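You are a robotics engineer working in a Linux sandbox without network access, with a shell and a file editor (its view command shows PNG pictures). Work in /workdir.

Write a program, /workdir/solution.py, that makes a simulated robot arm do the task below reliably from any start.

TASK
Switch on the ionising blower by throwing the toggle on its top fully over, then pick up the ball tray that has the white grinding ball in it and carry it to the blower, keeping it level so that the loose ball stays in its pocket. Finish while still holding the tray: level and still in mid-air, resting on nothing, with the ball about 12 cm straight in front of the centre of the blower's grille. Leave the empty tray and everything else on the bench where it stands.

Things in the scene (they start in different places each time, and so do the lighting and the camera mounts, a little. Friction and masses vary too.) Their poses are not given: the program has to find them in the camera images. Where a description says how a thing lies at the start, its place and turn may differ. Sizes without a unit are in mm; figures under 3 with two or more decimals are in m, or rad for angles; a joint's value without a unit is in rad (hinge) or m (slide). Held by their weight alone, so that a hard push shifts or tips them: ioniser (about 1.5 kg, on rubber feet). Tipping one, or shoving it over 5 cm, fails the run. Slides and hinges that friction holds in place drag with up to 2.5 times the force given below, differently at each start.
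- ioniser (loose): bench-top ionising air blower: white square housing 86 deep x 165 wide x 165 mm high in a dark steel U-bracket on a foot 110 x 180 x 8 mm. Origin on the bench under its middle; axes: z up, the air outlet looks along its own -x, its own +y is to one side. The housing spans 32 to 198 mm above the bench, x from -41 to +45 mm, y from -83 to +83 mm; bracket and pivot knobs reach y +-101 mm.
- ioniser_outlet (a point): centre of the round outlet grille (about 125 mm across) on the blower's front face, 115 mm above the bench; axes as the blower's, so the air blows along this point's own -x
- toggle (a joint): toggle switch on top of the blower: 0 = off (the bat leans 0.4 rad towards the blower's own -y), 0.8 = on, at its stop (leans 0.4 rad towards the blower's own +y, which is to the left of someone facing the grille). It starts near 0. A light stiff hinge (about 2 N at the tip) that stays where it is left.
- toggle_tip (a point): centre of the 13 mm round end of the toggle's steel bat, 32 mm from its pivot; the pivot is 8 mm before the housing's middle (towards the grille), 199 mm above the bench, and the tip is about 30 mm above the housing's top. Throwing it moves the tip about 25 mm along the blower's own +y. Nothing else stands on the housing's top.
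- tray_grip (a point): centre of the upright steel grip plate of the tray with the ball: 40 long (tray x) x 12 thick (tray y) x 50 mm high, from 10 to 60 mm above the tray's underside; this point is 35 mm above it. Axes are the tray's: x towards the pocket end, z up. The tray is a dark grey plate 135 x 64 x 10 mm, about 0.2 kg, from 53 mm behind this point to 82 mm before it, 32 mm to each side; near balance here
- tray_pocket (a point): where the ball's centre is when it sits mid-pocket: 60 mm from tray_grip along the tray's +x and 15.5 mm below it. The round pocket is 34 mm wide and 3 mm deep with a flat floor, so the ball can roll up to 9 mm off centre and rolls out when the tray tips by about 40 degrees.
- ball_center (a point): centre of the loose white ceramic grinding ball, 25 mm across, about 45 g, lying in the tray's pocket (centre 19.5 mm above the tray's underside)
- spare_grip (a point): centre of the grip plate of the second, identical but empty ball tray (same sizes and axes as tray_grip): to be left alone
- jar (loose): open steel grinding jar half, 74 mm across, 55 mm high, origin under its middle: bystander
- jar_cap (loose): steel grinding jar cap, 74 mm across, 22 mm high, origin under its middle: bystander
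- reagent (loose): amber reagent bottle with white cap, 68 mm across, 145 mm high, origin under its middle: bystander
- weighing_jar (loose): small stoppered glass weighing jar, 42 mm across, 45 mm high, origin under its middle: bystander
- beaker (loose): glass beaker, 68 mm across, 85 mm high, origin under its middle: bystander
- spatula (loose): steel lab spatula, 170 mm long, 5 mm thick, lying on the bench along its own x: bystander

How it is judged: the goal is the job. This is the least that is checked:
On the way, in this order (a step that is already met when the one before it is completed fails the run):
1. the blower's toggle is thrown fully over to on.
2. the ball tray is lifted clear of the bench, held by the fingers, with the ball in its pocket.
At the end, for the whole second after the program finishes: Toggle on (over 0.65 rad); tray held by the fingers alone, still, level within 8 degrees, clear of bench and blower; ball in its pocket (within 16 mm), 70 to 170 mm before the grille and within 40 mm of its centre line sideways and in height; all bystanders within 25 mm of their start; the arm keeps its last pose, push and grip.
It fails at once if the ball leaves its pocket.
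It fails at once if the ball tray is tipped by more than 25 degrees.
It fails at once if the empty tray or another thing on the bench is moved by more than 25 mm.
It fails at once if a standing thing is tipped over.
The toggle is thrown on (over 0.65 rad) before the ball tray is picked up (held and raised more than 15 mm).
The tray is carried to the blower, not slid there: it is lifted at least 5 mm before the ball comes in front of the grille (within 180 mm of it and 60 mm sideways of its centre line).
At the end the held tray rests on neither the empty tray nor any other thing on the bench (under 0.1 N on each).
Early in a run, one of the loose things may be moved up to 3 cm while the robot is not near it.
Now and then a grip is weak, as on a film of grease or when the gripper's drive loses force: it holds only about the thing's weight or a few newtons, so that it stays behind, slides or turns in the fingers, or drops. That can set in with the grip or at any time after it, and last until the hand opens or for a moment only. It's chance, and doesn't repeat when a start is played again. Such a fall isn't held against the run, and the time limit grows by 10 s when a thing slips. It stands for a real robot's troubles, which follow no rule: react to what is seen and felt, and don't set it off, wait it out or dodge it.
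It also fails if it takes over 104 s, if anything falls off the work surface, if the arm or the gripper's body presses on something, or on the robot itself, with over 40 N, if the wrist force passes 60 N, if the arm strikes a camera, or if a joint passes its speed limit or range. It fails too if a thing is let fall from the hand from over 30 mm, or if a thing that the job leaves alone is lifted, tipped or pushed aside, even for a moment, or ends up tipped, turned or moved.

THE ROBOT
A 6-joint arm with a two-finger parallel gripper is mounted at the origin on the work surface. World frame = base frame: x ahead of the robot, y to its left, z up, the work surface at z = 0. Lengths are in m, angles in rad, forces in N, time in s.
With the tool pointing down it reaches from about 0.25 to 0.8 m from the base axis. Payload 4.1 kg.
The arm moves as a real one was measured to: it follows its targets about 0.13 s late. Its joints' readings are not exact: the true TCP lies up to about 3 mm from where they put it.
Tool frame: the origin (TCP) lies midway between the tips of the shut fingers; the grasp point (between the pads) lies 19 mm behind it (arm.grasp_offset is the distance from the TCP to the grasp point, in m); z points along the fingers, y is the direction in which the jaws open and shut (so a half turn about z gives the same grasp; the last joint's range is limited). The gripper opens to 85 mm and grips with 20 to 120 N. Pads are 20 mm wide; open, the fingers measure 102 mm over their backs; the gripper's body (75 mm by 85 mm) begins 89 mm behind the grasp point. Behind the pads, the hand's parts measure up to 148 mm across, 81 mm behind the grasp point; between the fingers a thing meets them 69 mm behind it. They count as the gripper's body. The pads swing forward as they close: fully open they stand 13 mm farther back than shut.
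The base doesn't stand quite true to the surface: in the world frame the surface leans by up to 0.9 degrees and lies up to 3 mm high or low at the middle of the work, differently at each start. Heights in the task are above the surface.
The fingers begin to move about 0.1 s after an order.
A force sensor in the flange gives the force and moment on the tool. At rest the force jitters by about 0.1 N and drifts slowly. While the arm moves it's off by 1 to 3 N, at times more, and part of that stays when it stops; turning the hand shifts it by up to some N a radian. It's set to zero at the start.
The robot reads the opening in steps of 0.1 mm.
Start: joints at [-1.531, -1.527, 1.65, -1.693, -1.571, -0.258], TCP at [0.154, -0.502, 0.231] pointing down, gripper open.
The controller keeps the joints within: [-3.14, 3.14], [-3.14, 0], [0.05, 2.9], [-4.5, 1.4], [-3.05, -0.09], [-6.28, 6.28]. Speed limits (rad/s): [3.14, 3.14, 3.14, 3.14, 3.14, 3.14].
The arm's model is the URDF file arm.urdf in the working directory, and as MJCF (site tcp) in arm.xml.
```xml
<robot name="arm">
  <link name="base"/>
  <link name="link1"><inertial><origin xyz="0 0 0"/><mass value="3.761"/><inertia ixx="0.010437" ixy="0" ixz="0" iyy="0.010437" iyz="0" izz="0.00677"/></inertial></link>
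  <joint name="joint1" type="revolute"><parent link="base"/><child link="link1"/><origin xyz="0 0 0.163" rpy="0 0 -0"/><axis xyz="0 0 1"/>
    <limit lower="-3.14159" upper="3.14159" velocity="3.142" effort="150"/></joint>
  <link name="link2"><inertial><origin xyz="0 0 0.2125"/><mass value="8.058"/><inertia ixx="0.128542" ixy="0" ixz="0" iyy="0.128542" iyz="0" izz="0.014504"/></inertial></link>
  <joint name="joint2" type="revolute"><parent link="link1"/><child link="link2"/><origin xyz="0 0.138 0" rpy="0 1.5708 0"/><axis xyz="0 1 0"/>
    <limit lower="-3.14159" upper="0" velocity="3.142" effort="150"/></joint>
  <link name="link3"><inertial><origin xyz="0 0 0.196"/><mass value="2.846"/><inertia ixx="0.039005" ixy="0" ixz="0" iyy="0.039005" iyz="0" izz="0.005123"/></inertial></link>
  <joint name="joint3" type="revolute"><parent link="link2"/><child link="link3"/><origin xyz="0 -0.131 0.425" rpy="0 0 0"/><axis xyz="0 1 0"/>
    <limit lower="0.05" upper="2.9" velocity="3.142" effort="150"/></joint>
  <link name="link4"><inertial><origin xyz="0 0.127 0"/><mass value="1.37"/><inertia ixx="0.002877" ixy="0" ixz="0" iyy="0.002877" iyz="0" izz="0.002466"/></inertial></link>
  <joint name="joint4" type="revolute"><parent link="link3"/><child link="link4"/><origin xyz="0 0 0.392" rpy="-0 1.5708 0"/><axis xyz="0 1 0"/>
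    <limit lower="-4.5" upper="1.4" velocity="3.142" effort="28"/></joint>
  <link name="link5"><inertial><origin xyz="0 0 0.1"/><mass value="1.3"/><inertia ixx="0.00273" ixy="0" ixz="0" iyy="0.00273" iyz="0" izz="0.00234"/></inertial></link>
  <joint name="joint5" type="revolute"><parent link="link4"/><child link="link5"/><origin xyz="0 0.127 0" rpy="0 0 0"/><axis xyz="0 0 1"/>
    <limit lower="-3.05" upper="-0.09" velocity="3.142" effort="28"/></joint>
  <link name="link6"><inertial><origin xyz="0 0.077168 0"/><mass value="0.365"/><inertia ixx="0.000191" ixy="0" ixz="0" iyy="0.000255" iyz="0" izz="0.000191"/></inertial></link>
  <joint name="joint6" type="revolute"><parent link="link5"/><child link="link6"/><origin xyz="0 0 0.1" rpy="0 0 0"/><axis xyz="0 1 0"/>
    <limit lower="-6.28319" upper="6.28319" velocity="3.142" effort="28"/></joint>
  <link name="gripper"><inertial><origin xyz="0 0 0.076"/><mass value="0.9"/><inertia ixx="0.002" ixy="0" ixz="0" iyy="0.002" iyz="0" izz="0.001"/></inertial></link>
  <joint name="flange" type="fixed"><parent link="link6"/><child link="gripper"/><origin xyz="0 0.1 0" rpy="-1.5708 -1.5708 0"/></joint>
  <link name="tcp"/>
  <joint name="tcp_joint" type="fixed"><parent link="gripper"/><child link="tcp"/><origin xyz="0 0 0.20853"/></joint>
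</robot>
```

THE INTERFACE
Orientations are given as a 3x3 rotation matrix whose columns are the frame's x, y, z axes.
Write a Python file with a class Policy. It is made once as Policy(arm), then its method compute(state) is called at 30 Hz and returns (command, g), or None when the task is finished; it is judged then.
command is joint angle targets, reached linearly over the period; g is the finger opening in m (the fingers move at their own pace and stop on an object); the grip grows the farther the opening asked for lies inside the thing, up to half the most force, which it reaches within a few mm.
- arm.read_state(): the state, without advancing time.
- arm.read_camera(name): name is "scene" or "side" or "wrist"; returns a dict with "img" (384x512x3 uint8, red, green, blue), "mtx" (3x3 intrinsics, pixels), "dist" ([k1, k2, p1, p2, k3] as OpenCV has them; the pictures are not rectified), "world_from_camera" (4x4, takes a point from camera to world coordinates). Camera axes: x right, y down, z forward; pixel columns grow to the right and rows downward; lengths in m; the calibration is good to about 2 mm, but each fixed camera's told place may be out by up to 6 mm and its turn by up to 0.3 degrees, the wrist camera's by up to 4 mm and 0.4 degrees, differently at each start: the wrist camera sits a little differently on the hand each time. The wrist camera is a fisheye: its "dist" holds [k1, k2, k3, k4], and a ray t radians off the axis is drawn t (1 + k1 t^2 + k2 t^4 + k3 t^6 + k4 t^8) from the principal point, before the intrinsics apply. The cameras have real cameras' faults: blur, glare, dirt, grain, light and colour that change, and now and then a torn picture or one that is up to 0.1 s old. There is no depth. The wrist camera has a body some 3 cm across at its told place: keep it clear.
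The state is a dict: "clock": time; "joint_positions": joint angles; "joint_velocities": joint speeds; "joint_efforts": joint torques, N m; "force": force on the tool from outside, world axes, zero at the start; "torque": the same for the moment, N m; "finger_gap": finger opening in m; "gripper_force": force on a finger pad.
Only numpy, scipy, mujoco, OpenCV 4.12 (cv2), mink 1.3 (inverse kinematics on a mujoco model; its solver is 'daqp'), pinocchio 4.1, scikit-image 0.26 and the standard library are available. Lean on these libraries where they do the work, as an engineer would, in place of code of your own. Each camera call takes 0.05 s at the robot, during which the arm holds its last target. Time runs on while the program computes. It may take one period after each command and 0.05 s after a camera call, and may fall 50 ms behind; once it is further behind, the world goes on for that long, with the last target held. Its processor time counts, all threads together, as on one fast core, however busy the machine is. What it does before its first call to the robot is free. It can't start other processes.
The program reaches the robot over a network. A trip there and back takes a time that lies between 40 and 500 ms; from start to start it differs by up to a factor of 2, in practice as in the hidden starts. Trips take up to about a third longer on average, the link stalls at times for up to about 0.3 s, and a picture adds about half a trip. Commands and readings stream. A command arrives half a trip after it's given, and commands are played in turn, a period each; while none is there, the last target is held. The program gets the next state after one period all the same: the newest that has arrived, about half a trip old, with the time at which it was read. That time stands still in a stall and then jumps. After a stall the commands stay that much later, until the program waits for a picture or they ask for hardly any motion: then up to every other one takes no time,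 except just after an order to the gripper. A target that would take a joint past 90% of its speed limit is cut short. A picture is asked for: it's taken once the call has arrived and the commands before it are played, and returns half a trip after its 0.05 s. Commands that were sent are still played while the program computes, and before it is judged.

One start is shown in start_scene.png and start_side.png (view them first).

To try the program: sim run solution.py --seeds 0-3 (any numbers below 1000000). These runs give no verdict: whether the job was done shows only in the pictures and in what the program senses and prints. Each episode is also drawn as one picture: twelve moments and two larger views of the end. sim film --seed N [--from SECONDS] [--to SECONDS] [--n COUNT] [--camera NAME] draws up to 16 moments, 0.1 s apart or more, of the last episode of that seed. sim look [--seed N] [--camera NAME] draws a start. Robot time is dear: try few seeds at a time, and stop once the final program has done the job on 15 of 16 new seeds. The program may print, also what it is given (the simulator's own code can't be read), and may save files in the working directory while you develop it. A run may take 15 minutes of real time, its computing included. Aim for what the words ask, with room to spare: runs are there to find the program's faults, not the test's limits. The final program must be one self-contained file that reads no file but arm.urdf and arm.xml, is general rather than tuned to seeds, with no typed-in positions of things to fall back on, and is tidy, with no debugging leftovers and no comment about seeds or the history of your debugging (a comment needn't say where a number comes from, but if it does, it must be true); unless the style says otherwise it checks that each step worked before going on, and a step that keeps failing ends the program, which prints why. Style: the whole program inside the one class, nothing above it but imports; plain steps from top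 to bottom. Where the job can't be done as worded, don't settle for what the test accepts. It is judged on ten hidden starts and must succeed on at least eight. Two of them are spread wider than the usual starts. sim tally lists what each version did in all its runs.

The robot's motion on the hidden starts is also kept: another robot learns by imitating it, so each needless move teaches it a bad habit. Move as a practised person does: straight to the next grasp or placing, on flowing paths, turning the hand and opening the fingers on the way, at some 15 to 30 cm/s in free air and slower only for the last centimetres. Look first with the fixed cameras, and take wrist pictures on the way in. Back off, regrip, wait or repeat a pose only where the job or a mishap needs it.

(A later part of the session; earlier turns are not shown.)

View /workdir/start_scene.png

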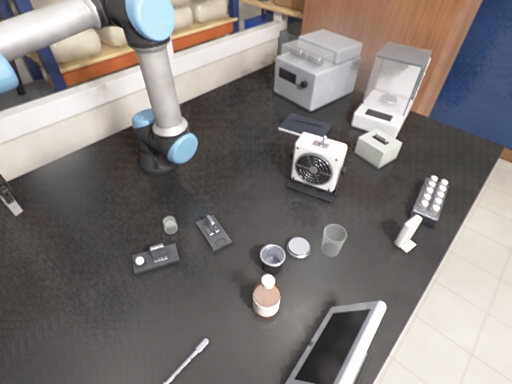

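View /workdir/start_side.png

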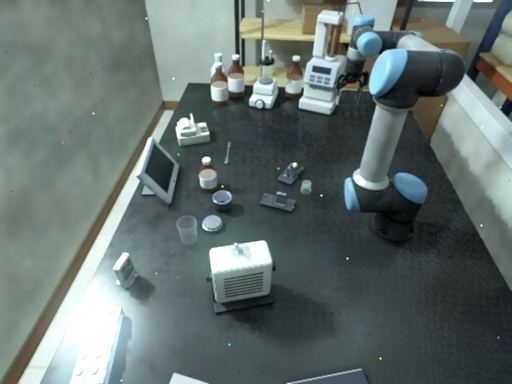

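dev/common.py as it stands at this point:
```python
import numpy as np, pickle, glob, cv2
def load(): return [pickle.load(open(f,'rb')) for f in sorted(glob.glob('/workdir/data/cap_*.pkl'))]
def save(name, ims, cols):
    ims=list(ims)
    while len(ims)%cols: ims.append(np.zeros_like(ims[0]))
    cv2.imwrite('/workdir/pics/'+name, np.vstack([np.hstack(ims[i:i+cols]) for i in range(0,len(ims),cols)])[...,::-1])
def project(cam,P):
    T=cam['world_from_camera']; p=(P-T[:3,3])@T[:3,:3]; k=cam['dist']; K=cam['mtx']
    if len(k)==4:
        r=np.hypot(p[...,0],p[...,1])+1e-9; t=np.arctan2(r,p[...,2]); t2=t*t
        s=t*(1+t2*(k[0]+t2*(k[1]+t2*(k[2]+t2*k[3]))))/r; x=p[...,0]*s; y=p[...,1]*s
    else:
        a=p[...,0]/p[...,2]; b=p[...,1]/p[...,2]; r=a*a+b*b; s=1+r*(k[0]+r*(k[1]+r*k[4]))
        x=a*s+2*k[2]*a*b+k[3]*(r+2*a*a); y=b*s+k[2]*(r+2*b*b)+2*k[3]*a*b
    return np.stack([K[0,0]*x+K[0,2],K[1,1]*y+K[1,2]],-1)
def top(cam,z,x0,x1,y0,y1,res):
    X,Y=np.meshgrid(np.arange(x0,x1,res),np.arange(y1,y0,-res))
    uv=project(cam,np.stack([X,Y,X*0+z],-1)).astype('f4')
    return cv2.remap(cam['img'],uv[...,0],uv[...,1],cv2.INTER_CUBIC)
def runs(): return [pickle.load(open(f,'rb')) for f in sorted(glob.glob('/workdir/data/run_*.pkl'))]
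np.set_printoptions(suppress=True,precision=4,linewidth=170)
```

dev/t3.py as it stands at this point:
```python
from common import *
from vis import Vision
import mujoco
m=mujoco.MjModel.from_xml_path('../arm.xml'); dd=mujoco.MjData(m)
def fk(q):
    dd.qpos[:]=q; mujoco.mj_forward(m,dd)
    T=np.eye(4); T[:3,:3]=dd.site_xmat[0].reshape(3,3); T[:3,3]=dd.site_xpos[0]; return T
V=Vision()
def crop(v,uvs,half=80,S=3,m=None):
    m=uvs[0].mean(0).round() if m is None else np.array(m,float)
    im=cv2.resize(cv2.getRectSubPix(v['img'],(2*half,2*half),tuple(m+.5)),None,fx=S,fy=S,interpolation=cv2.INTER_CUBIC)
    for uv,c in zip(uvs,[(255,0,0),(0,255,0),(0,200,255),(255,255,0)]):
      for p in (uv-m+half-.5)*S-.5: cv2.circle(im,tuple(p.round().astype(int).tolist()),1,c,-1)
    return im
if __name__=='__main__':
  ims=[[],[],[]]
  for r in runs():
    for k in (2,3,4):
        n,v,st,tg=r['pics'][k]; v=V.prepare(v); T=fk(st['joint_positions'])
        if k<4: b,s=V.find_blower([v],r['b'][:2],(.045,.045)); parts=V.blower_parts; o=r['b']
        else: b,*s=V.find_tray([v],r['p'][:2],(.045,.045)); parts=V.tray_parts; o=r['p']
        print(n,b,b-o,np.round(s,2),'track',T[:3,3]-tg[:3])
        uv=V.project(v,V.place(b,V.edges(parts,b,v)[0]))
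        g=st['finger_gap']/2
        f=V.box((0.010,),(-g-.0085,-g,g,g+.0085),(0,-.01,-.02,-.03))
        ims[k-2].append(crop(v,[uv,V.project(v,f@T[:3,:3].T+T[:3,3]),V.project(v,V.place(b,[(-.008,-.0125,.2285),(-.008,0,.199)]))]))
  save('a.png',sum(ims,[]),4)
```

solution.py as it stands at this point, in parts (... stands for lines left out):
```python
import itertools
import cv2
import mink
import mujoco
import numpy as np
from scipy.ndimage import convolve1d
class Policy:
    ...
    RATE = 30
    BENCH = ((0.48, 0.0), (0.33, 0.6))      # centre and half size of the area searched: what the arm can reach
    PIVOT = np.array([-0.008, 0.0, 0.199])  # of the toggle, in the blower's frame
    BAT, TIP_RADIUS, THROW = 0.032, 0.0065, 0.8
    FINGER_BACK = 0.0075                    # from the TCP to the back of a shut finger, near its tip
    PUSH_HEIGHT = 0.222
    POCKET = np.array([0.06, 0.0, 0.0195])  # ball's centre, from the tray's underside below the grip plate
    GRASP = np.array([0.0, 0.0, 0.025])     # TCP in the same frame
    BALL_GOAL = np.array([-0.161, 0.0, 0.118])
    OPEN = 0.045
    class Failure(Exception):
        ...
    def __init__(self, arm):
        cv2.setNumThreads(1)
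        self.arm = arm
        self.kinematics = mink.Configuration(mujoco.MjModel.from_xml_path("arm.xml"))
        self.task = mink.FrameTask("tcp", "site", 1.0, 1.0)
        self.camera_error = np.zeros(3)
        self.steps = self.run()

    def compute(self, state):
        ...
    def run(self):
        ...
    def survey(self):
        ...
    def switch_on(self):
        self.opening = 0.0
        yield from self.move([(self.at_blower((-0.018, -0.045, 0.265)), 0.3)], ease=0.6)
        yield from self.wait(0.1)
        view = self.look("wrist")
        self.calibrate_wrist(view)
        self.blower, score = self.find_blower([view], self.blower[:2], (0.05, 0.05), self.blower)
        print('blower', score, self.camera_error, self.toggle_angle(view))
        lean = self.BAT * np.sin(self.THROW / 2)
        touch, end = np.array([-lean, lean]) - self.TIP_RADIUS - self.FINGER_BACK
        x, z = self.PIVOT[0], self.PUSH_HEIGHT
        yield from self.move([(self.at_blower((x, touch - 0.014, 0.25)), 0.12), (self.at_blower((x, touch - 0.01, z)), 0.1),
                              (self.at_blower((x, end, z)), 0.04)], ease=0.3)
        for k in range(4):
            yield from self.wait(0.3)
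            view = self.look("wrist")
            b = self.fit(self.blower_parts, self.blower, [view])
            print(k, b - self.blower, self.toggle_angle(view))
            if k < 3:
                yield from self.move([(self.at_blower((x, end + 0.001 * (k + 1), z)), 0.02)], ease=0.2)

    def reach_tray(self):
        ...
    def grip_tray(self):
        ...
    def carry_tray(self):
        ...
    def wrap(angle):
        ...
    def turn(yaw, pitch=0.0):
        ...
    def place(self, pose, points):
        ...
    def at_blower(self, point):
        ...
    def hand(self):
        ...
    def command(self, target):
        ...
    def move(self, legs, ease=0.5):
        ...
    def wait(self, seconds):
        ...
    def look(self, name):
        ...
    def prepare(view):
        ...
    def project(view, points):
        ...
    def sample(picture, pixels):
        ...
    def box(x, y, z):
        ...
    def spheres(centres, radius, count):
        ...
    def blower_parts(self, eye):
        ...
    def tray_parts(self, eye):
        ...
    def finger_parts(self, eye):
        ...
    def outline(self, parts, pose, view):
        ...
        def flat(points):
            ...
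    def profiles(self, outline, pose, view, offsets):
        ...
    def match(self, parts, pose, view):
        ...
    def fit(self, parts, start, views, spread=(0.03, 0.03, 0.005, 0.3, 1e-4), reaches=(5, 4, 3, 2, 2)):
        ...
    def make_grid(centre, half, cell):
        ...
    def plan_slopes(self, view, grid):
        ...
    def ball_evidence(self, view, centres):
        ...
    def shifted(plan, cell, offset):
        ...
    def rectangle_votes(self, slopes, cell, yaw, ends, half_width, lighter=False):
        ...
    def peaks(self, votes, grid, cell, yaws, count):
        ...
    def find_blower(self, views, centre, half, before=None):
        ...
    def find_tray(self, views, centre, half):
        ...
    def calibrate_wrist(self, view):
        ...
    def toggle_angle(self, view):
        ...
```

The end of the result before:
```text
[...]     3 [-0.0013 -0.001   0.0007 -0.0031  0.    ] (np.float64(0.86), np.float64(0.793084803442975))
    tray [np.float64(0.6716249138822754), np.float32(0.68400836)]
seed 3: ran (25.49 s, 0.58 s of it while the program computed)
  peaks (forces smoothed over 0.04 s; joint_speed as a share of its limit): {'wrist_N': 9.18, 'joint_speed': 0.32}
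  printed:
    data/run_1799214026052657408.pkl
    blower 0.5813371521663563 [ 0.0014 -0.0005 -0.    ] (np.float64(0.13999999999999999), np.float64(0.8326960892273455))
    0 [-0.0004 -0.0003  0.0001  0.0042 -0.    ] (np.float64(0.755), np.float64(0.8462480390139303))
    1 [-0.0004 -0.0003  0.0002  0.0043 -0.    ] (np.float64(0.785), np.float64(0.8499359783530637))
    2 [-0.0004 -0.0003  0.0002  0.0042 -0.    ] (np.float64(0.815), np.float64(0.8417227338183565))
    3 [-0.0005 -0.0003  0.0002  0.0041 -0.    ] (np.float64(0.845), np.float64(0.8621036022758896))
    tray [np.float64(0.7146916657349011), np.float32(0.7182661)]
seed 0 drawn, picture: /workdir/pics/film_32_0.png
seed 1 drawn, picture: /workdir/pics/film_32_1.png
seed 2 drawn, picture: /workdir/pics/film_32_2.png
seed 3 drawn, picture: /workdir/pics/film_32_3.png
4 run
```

```bash
cd /workdir/dev; python -c "import matplotlib" ; cat > t4.py <<'E'
from common import *
import sys,os; os.chdir('/workdir'); sys.path.insert(0,'.')
from solution import Policy
from t3 import crop,fk
V=Policy(None)
def plot(series,W=1000,H=200,rng=None):
    im=np.full((H,W,3),255,'u1'); t=series[0]; ys=np.array(series[1]).reshape(len(t),-1); lo,hi=rng or (ys.min(),ys.max())
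    for k in range(int(t[-1])+1):
        x=int(k/t[-1]*W); cv2.line(im,(x,0),(x,H),(225,225,225)); cv2.putText(im,str(k),(x,H-3),0,.35,(0,0,0))
    for g in np.linspace(lo,hi,9):
        y=int((hi-g)/(hi-lo)*(H-1)); cv2.line(im,(0,y),(W,y),(225,225,225)); cv2.putText(im,'%.3g'%g,(0,y+8),0,.35,(0,0,0))
    for y,c in zip(ys.T,[(255,0,0),(0,160,0),(0,0,255),(0,0,0)]):
        cv2.polylines(im,[np.c_[t/t[-1]*W,(hi-y)/(hi-lo)*(H-1)].astype('i4')],False,c,1)
    return im
def plots(r):
    S=[x[0] for x in r['tr']]; t=np.array([s['clock'] for s in S]); g=lambda k:np.array([s[k] for s in S])
    return np.vstack([plot((t,g('force')),rng=(-8,8)),plot((t,g('torque')),rng=(-.4,.4),H=130),plot((t,np.c_[g('gripper_force'),g('finger_gap')*1000,[fk(q)[2,3]*300 for q in g('joint_positions')]]),rng=(0,80),H=130)])
if __name__=='__main__':
  R=runs()[-4:]
  save('b.png',[plots(r) for r in R],2)
  ims=[[],[],[],[]]
  for r in R:
    n,v,st,tg,e=r['pics'][2]; v=V.prepare(v); b=r['end']['blower']; v['world_from_camera'][:3,3]-=V.turn(tg[3])@r['end']['camera_error']
    o=lambda parts,p:V.project(v,V.place(p,V.outline(parts,p,v)[0]))
    ims[0].append(crop(v,[o(V.blower_parts,b),o(V.finger_parts,np.r_[tg,0])],60,4))
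    n,v,st,tg,e=r['pics'][3]; v=V.prepare(v)
    ims[1].append(crop(v,[o(V.blower_parts,b),o(V.finger_parts,np.r_[tg,0])],40,6,(250,220)))
    for k in (2,3):
      n,v,st,tg,e=r['pics'][k-4]; v=V.prepare(v); ims[k].append(crop(v,[],120,2,(250,220)))
  save('a.png',sum(ims,[]),4)
E
python t4.py
```

View /workdir/pics/a.png

View /workdir/pics/b.png

View /workdir/pics/film_32_1.png

```text
Traceback (most recent call last):
  File "<string>", line 1, in <module>
    import matplotlib
ModuleNotFoundError: No module named 'matplotlib'
Traceback (most recent call last):
  File "/workdir/dev/t4.py", line 4, in <module>
    from t3 import crop,fk
  File "/workdir/dev/t3.py", line 4, in <module>
    m=mujoco.MjModel.from_xml_path('../arm.xml'); dd=mujoco.MjData(m)
ValueError: ParseXML: Error opening file '../arm.xml'
```

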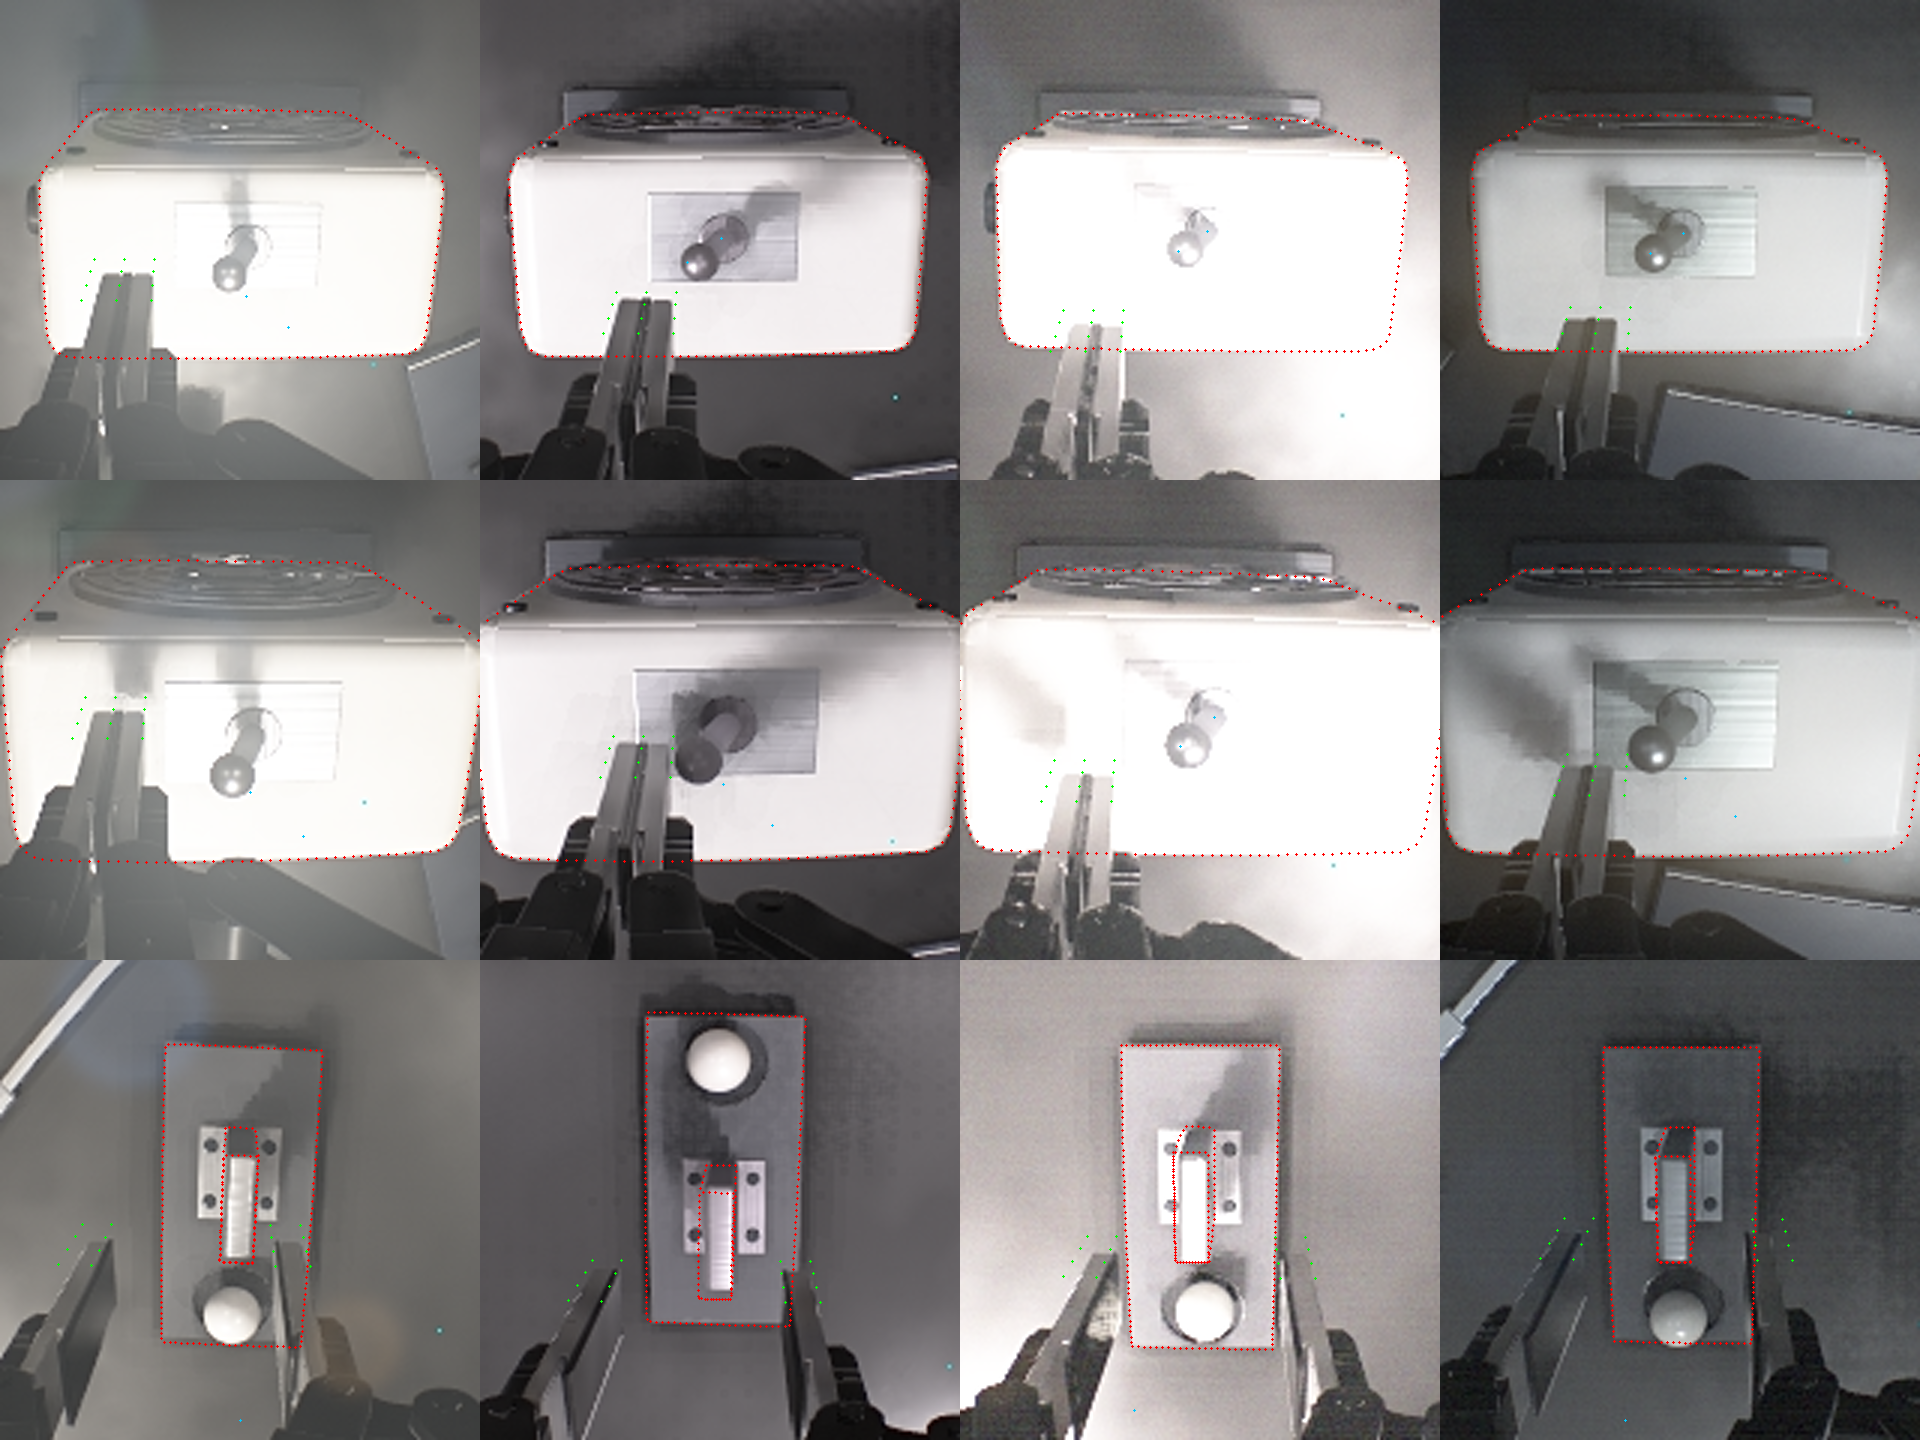

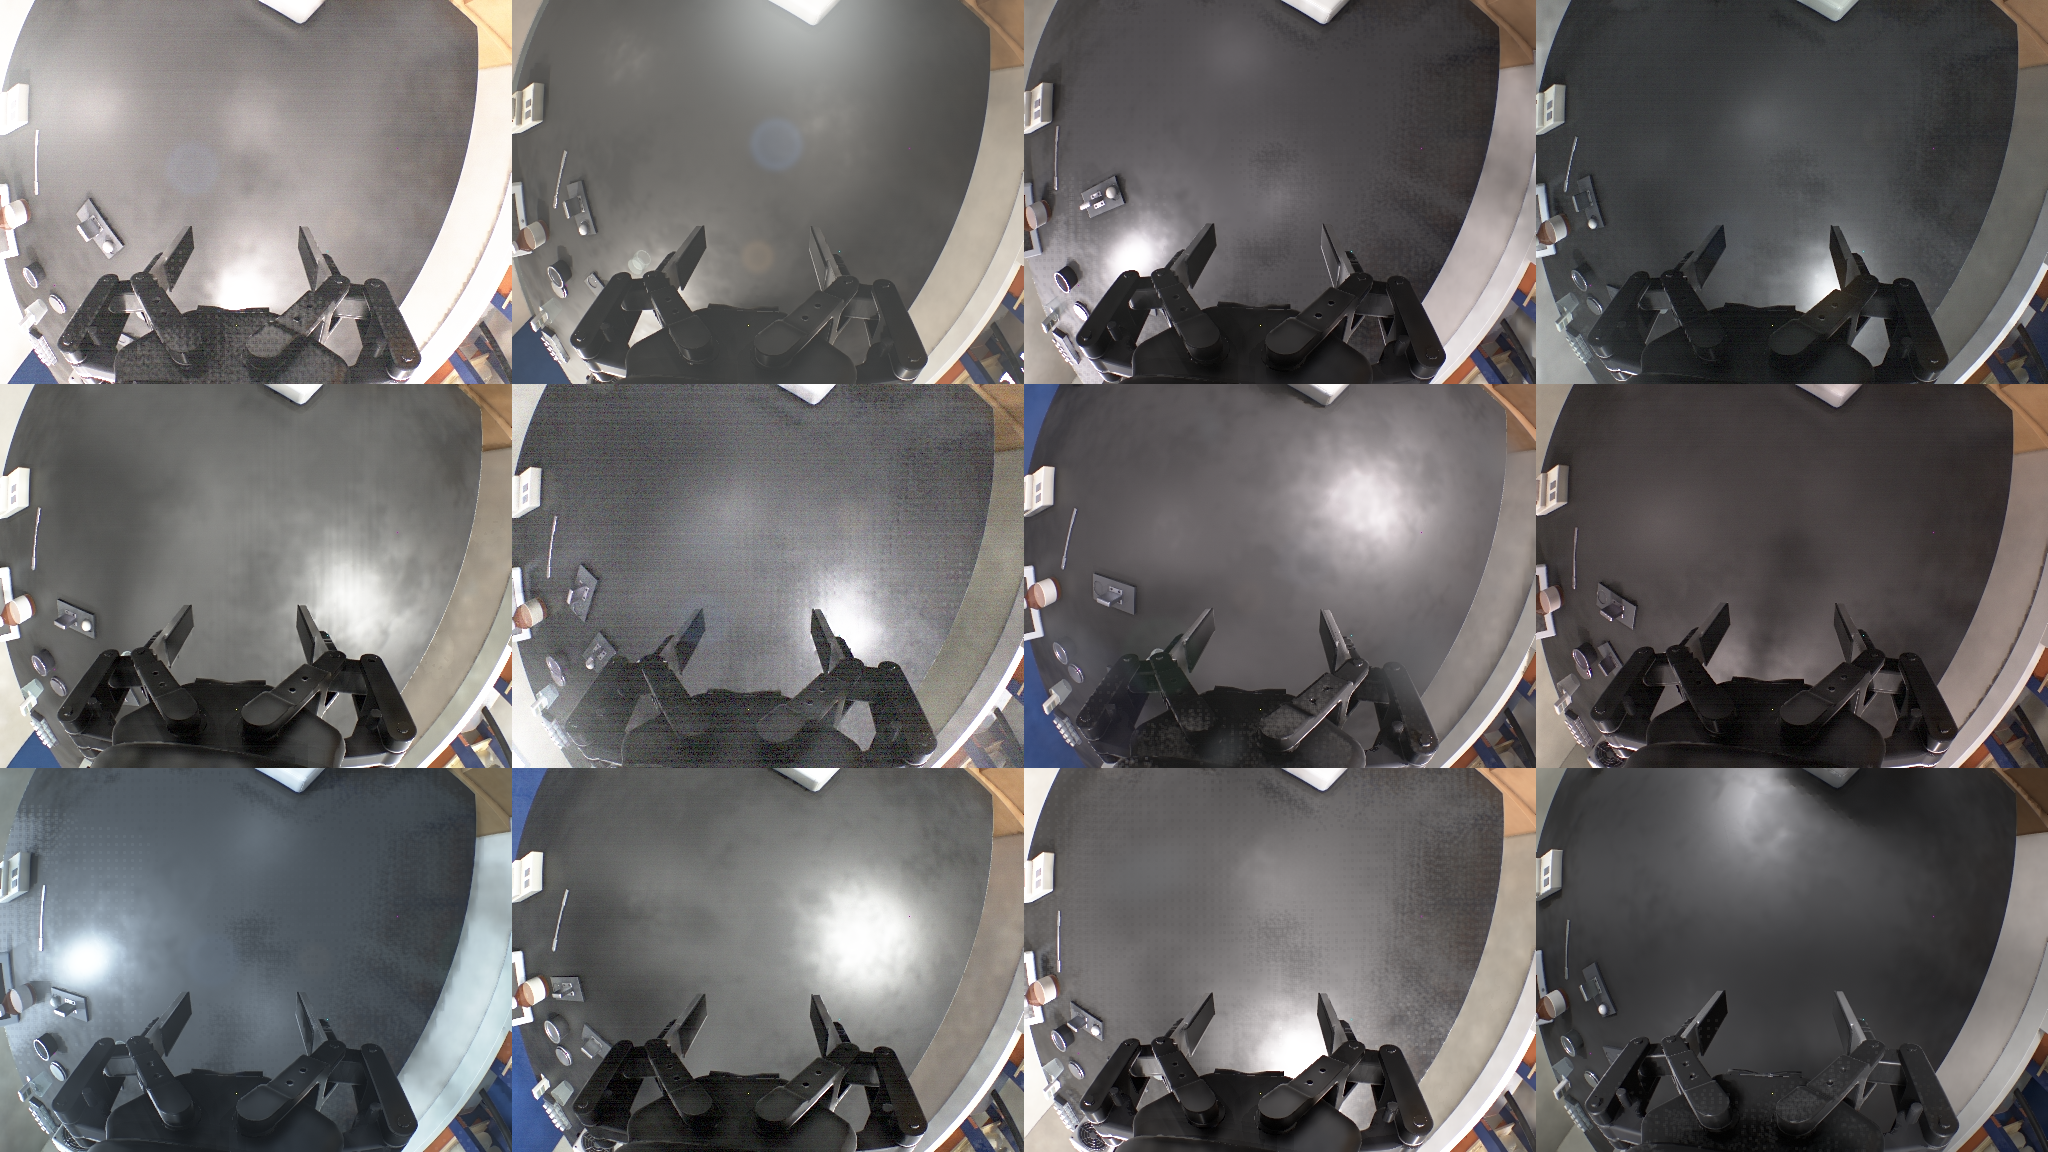

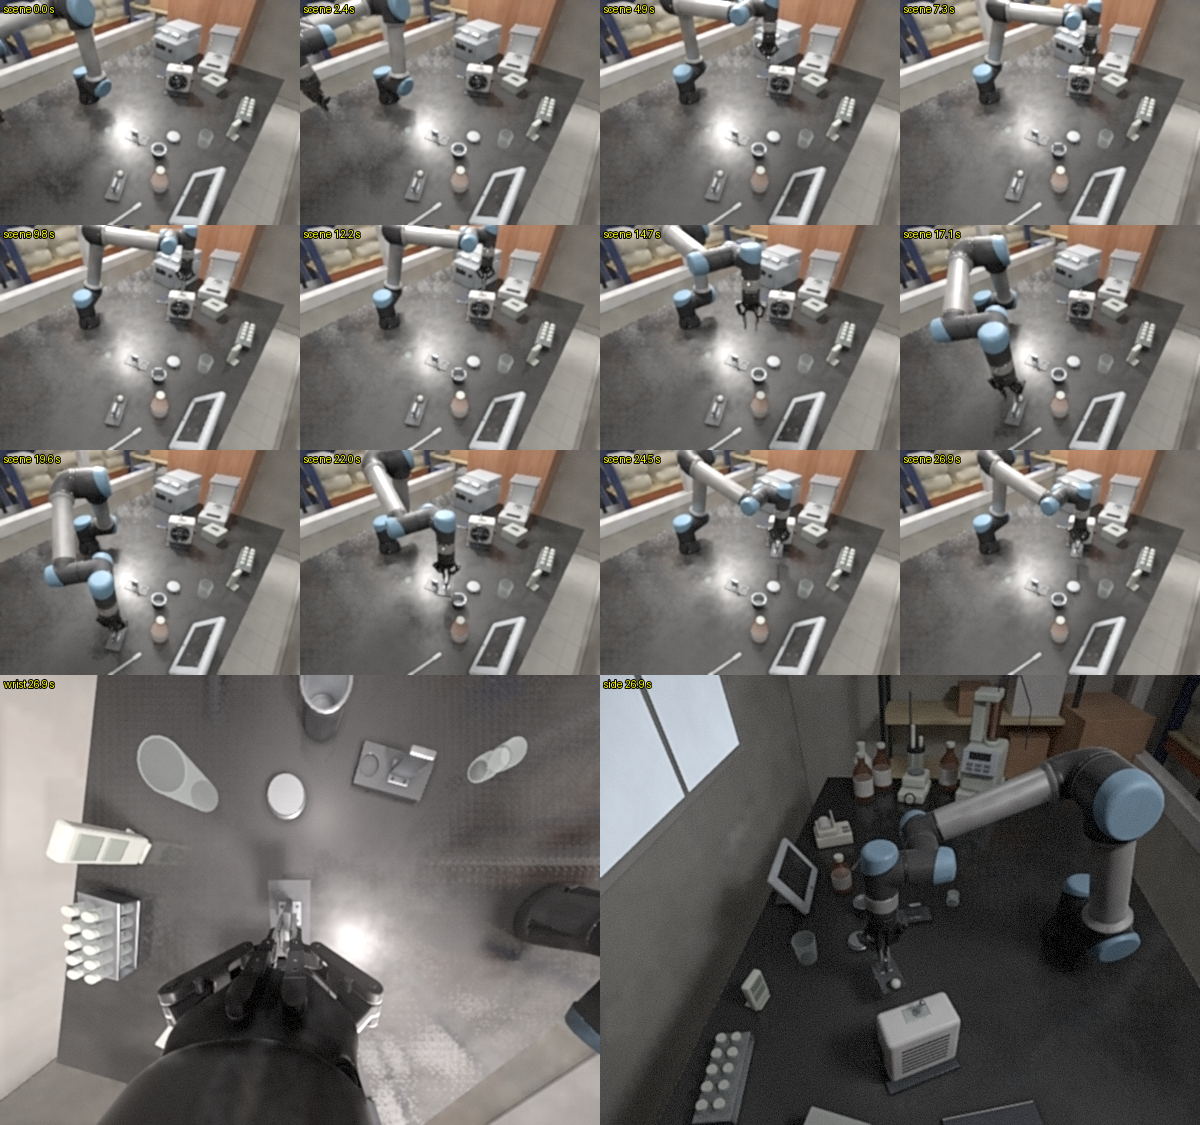

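```bash
cd /workdir/dev; sed -i "s#'../arm.xml'#'/workdir/arm.xml'#" t3.py; python t4.py
```

View /workdir/pics/a.png

View /workdir/pics/b.png

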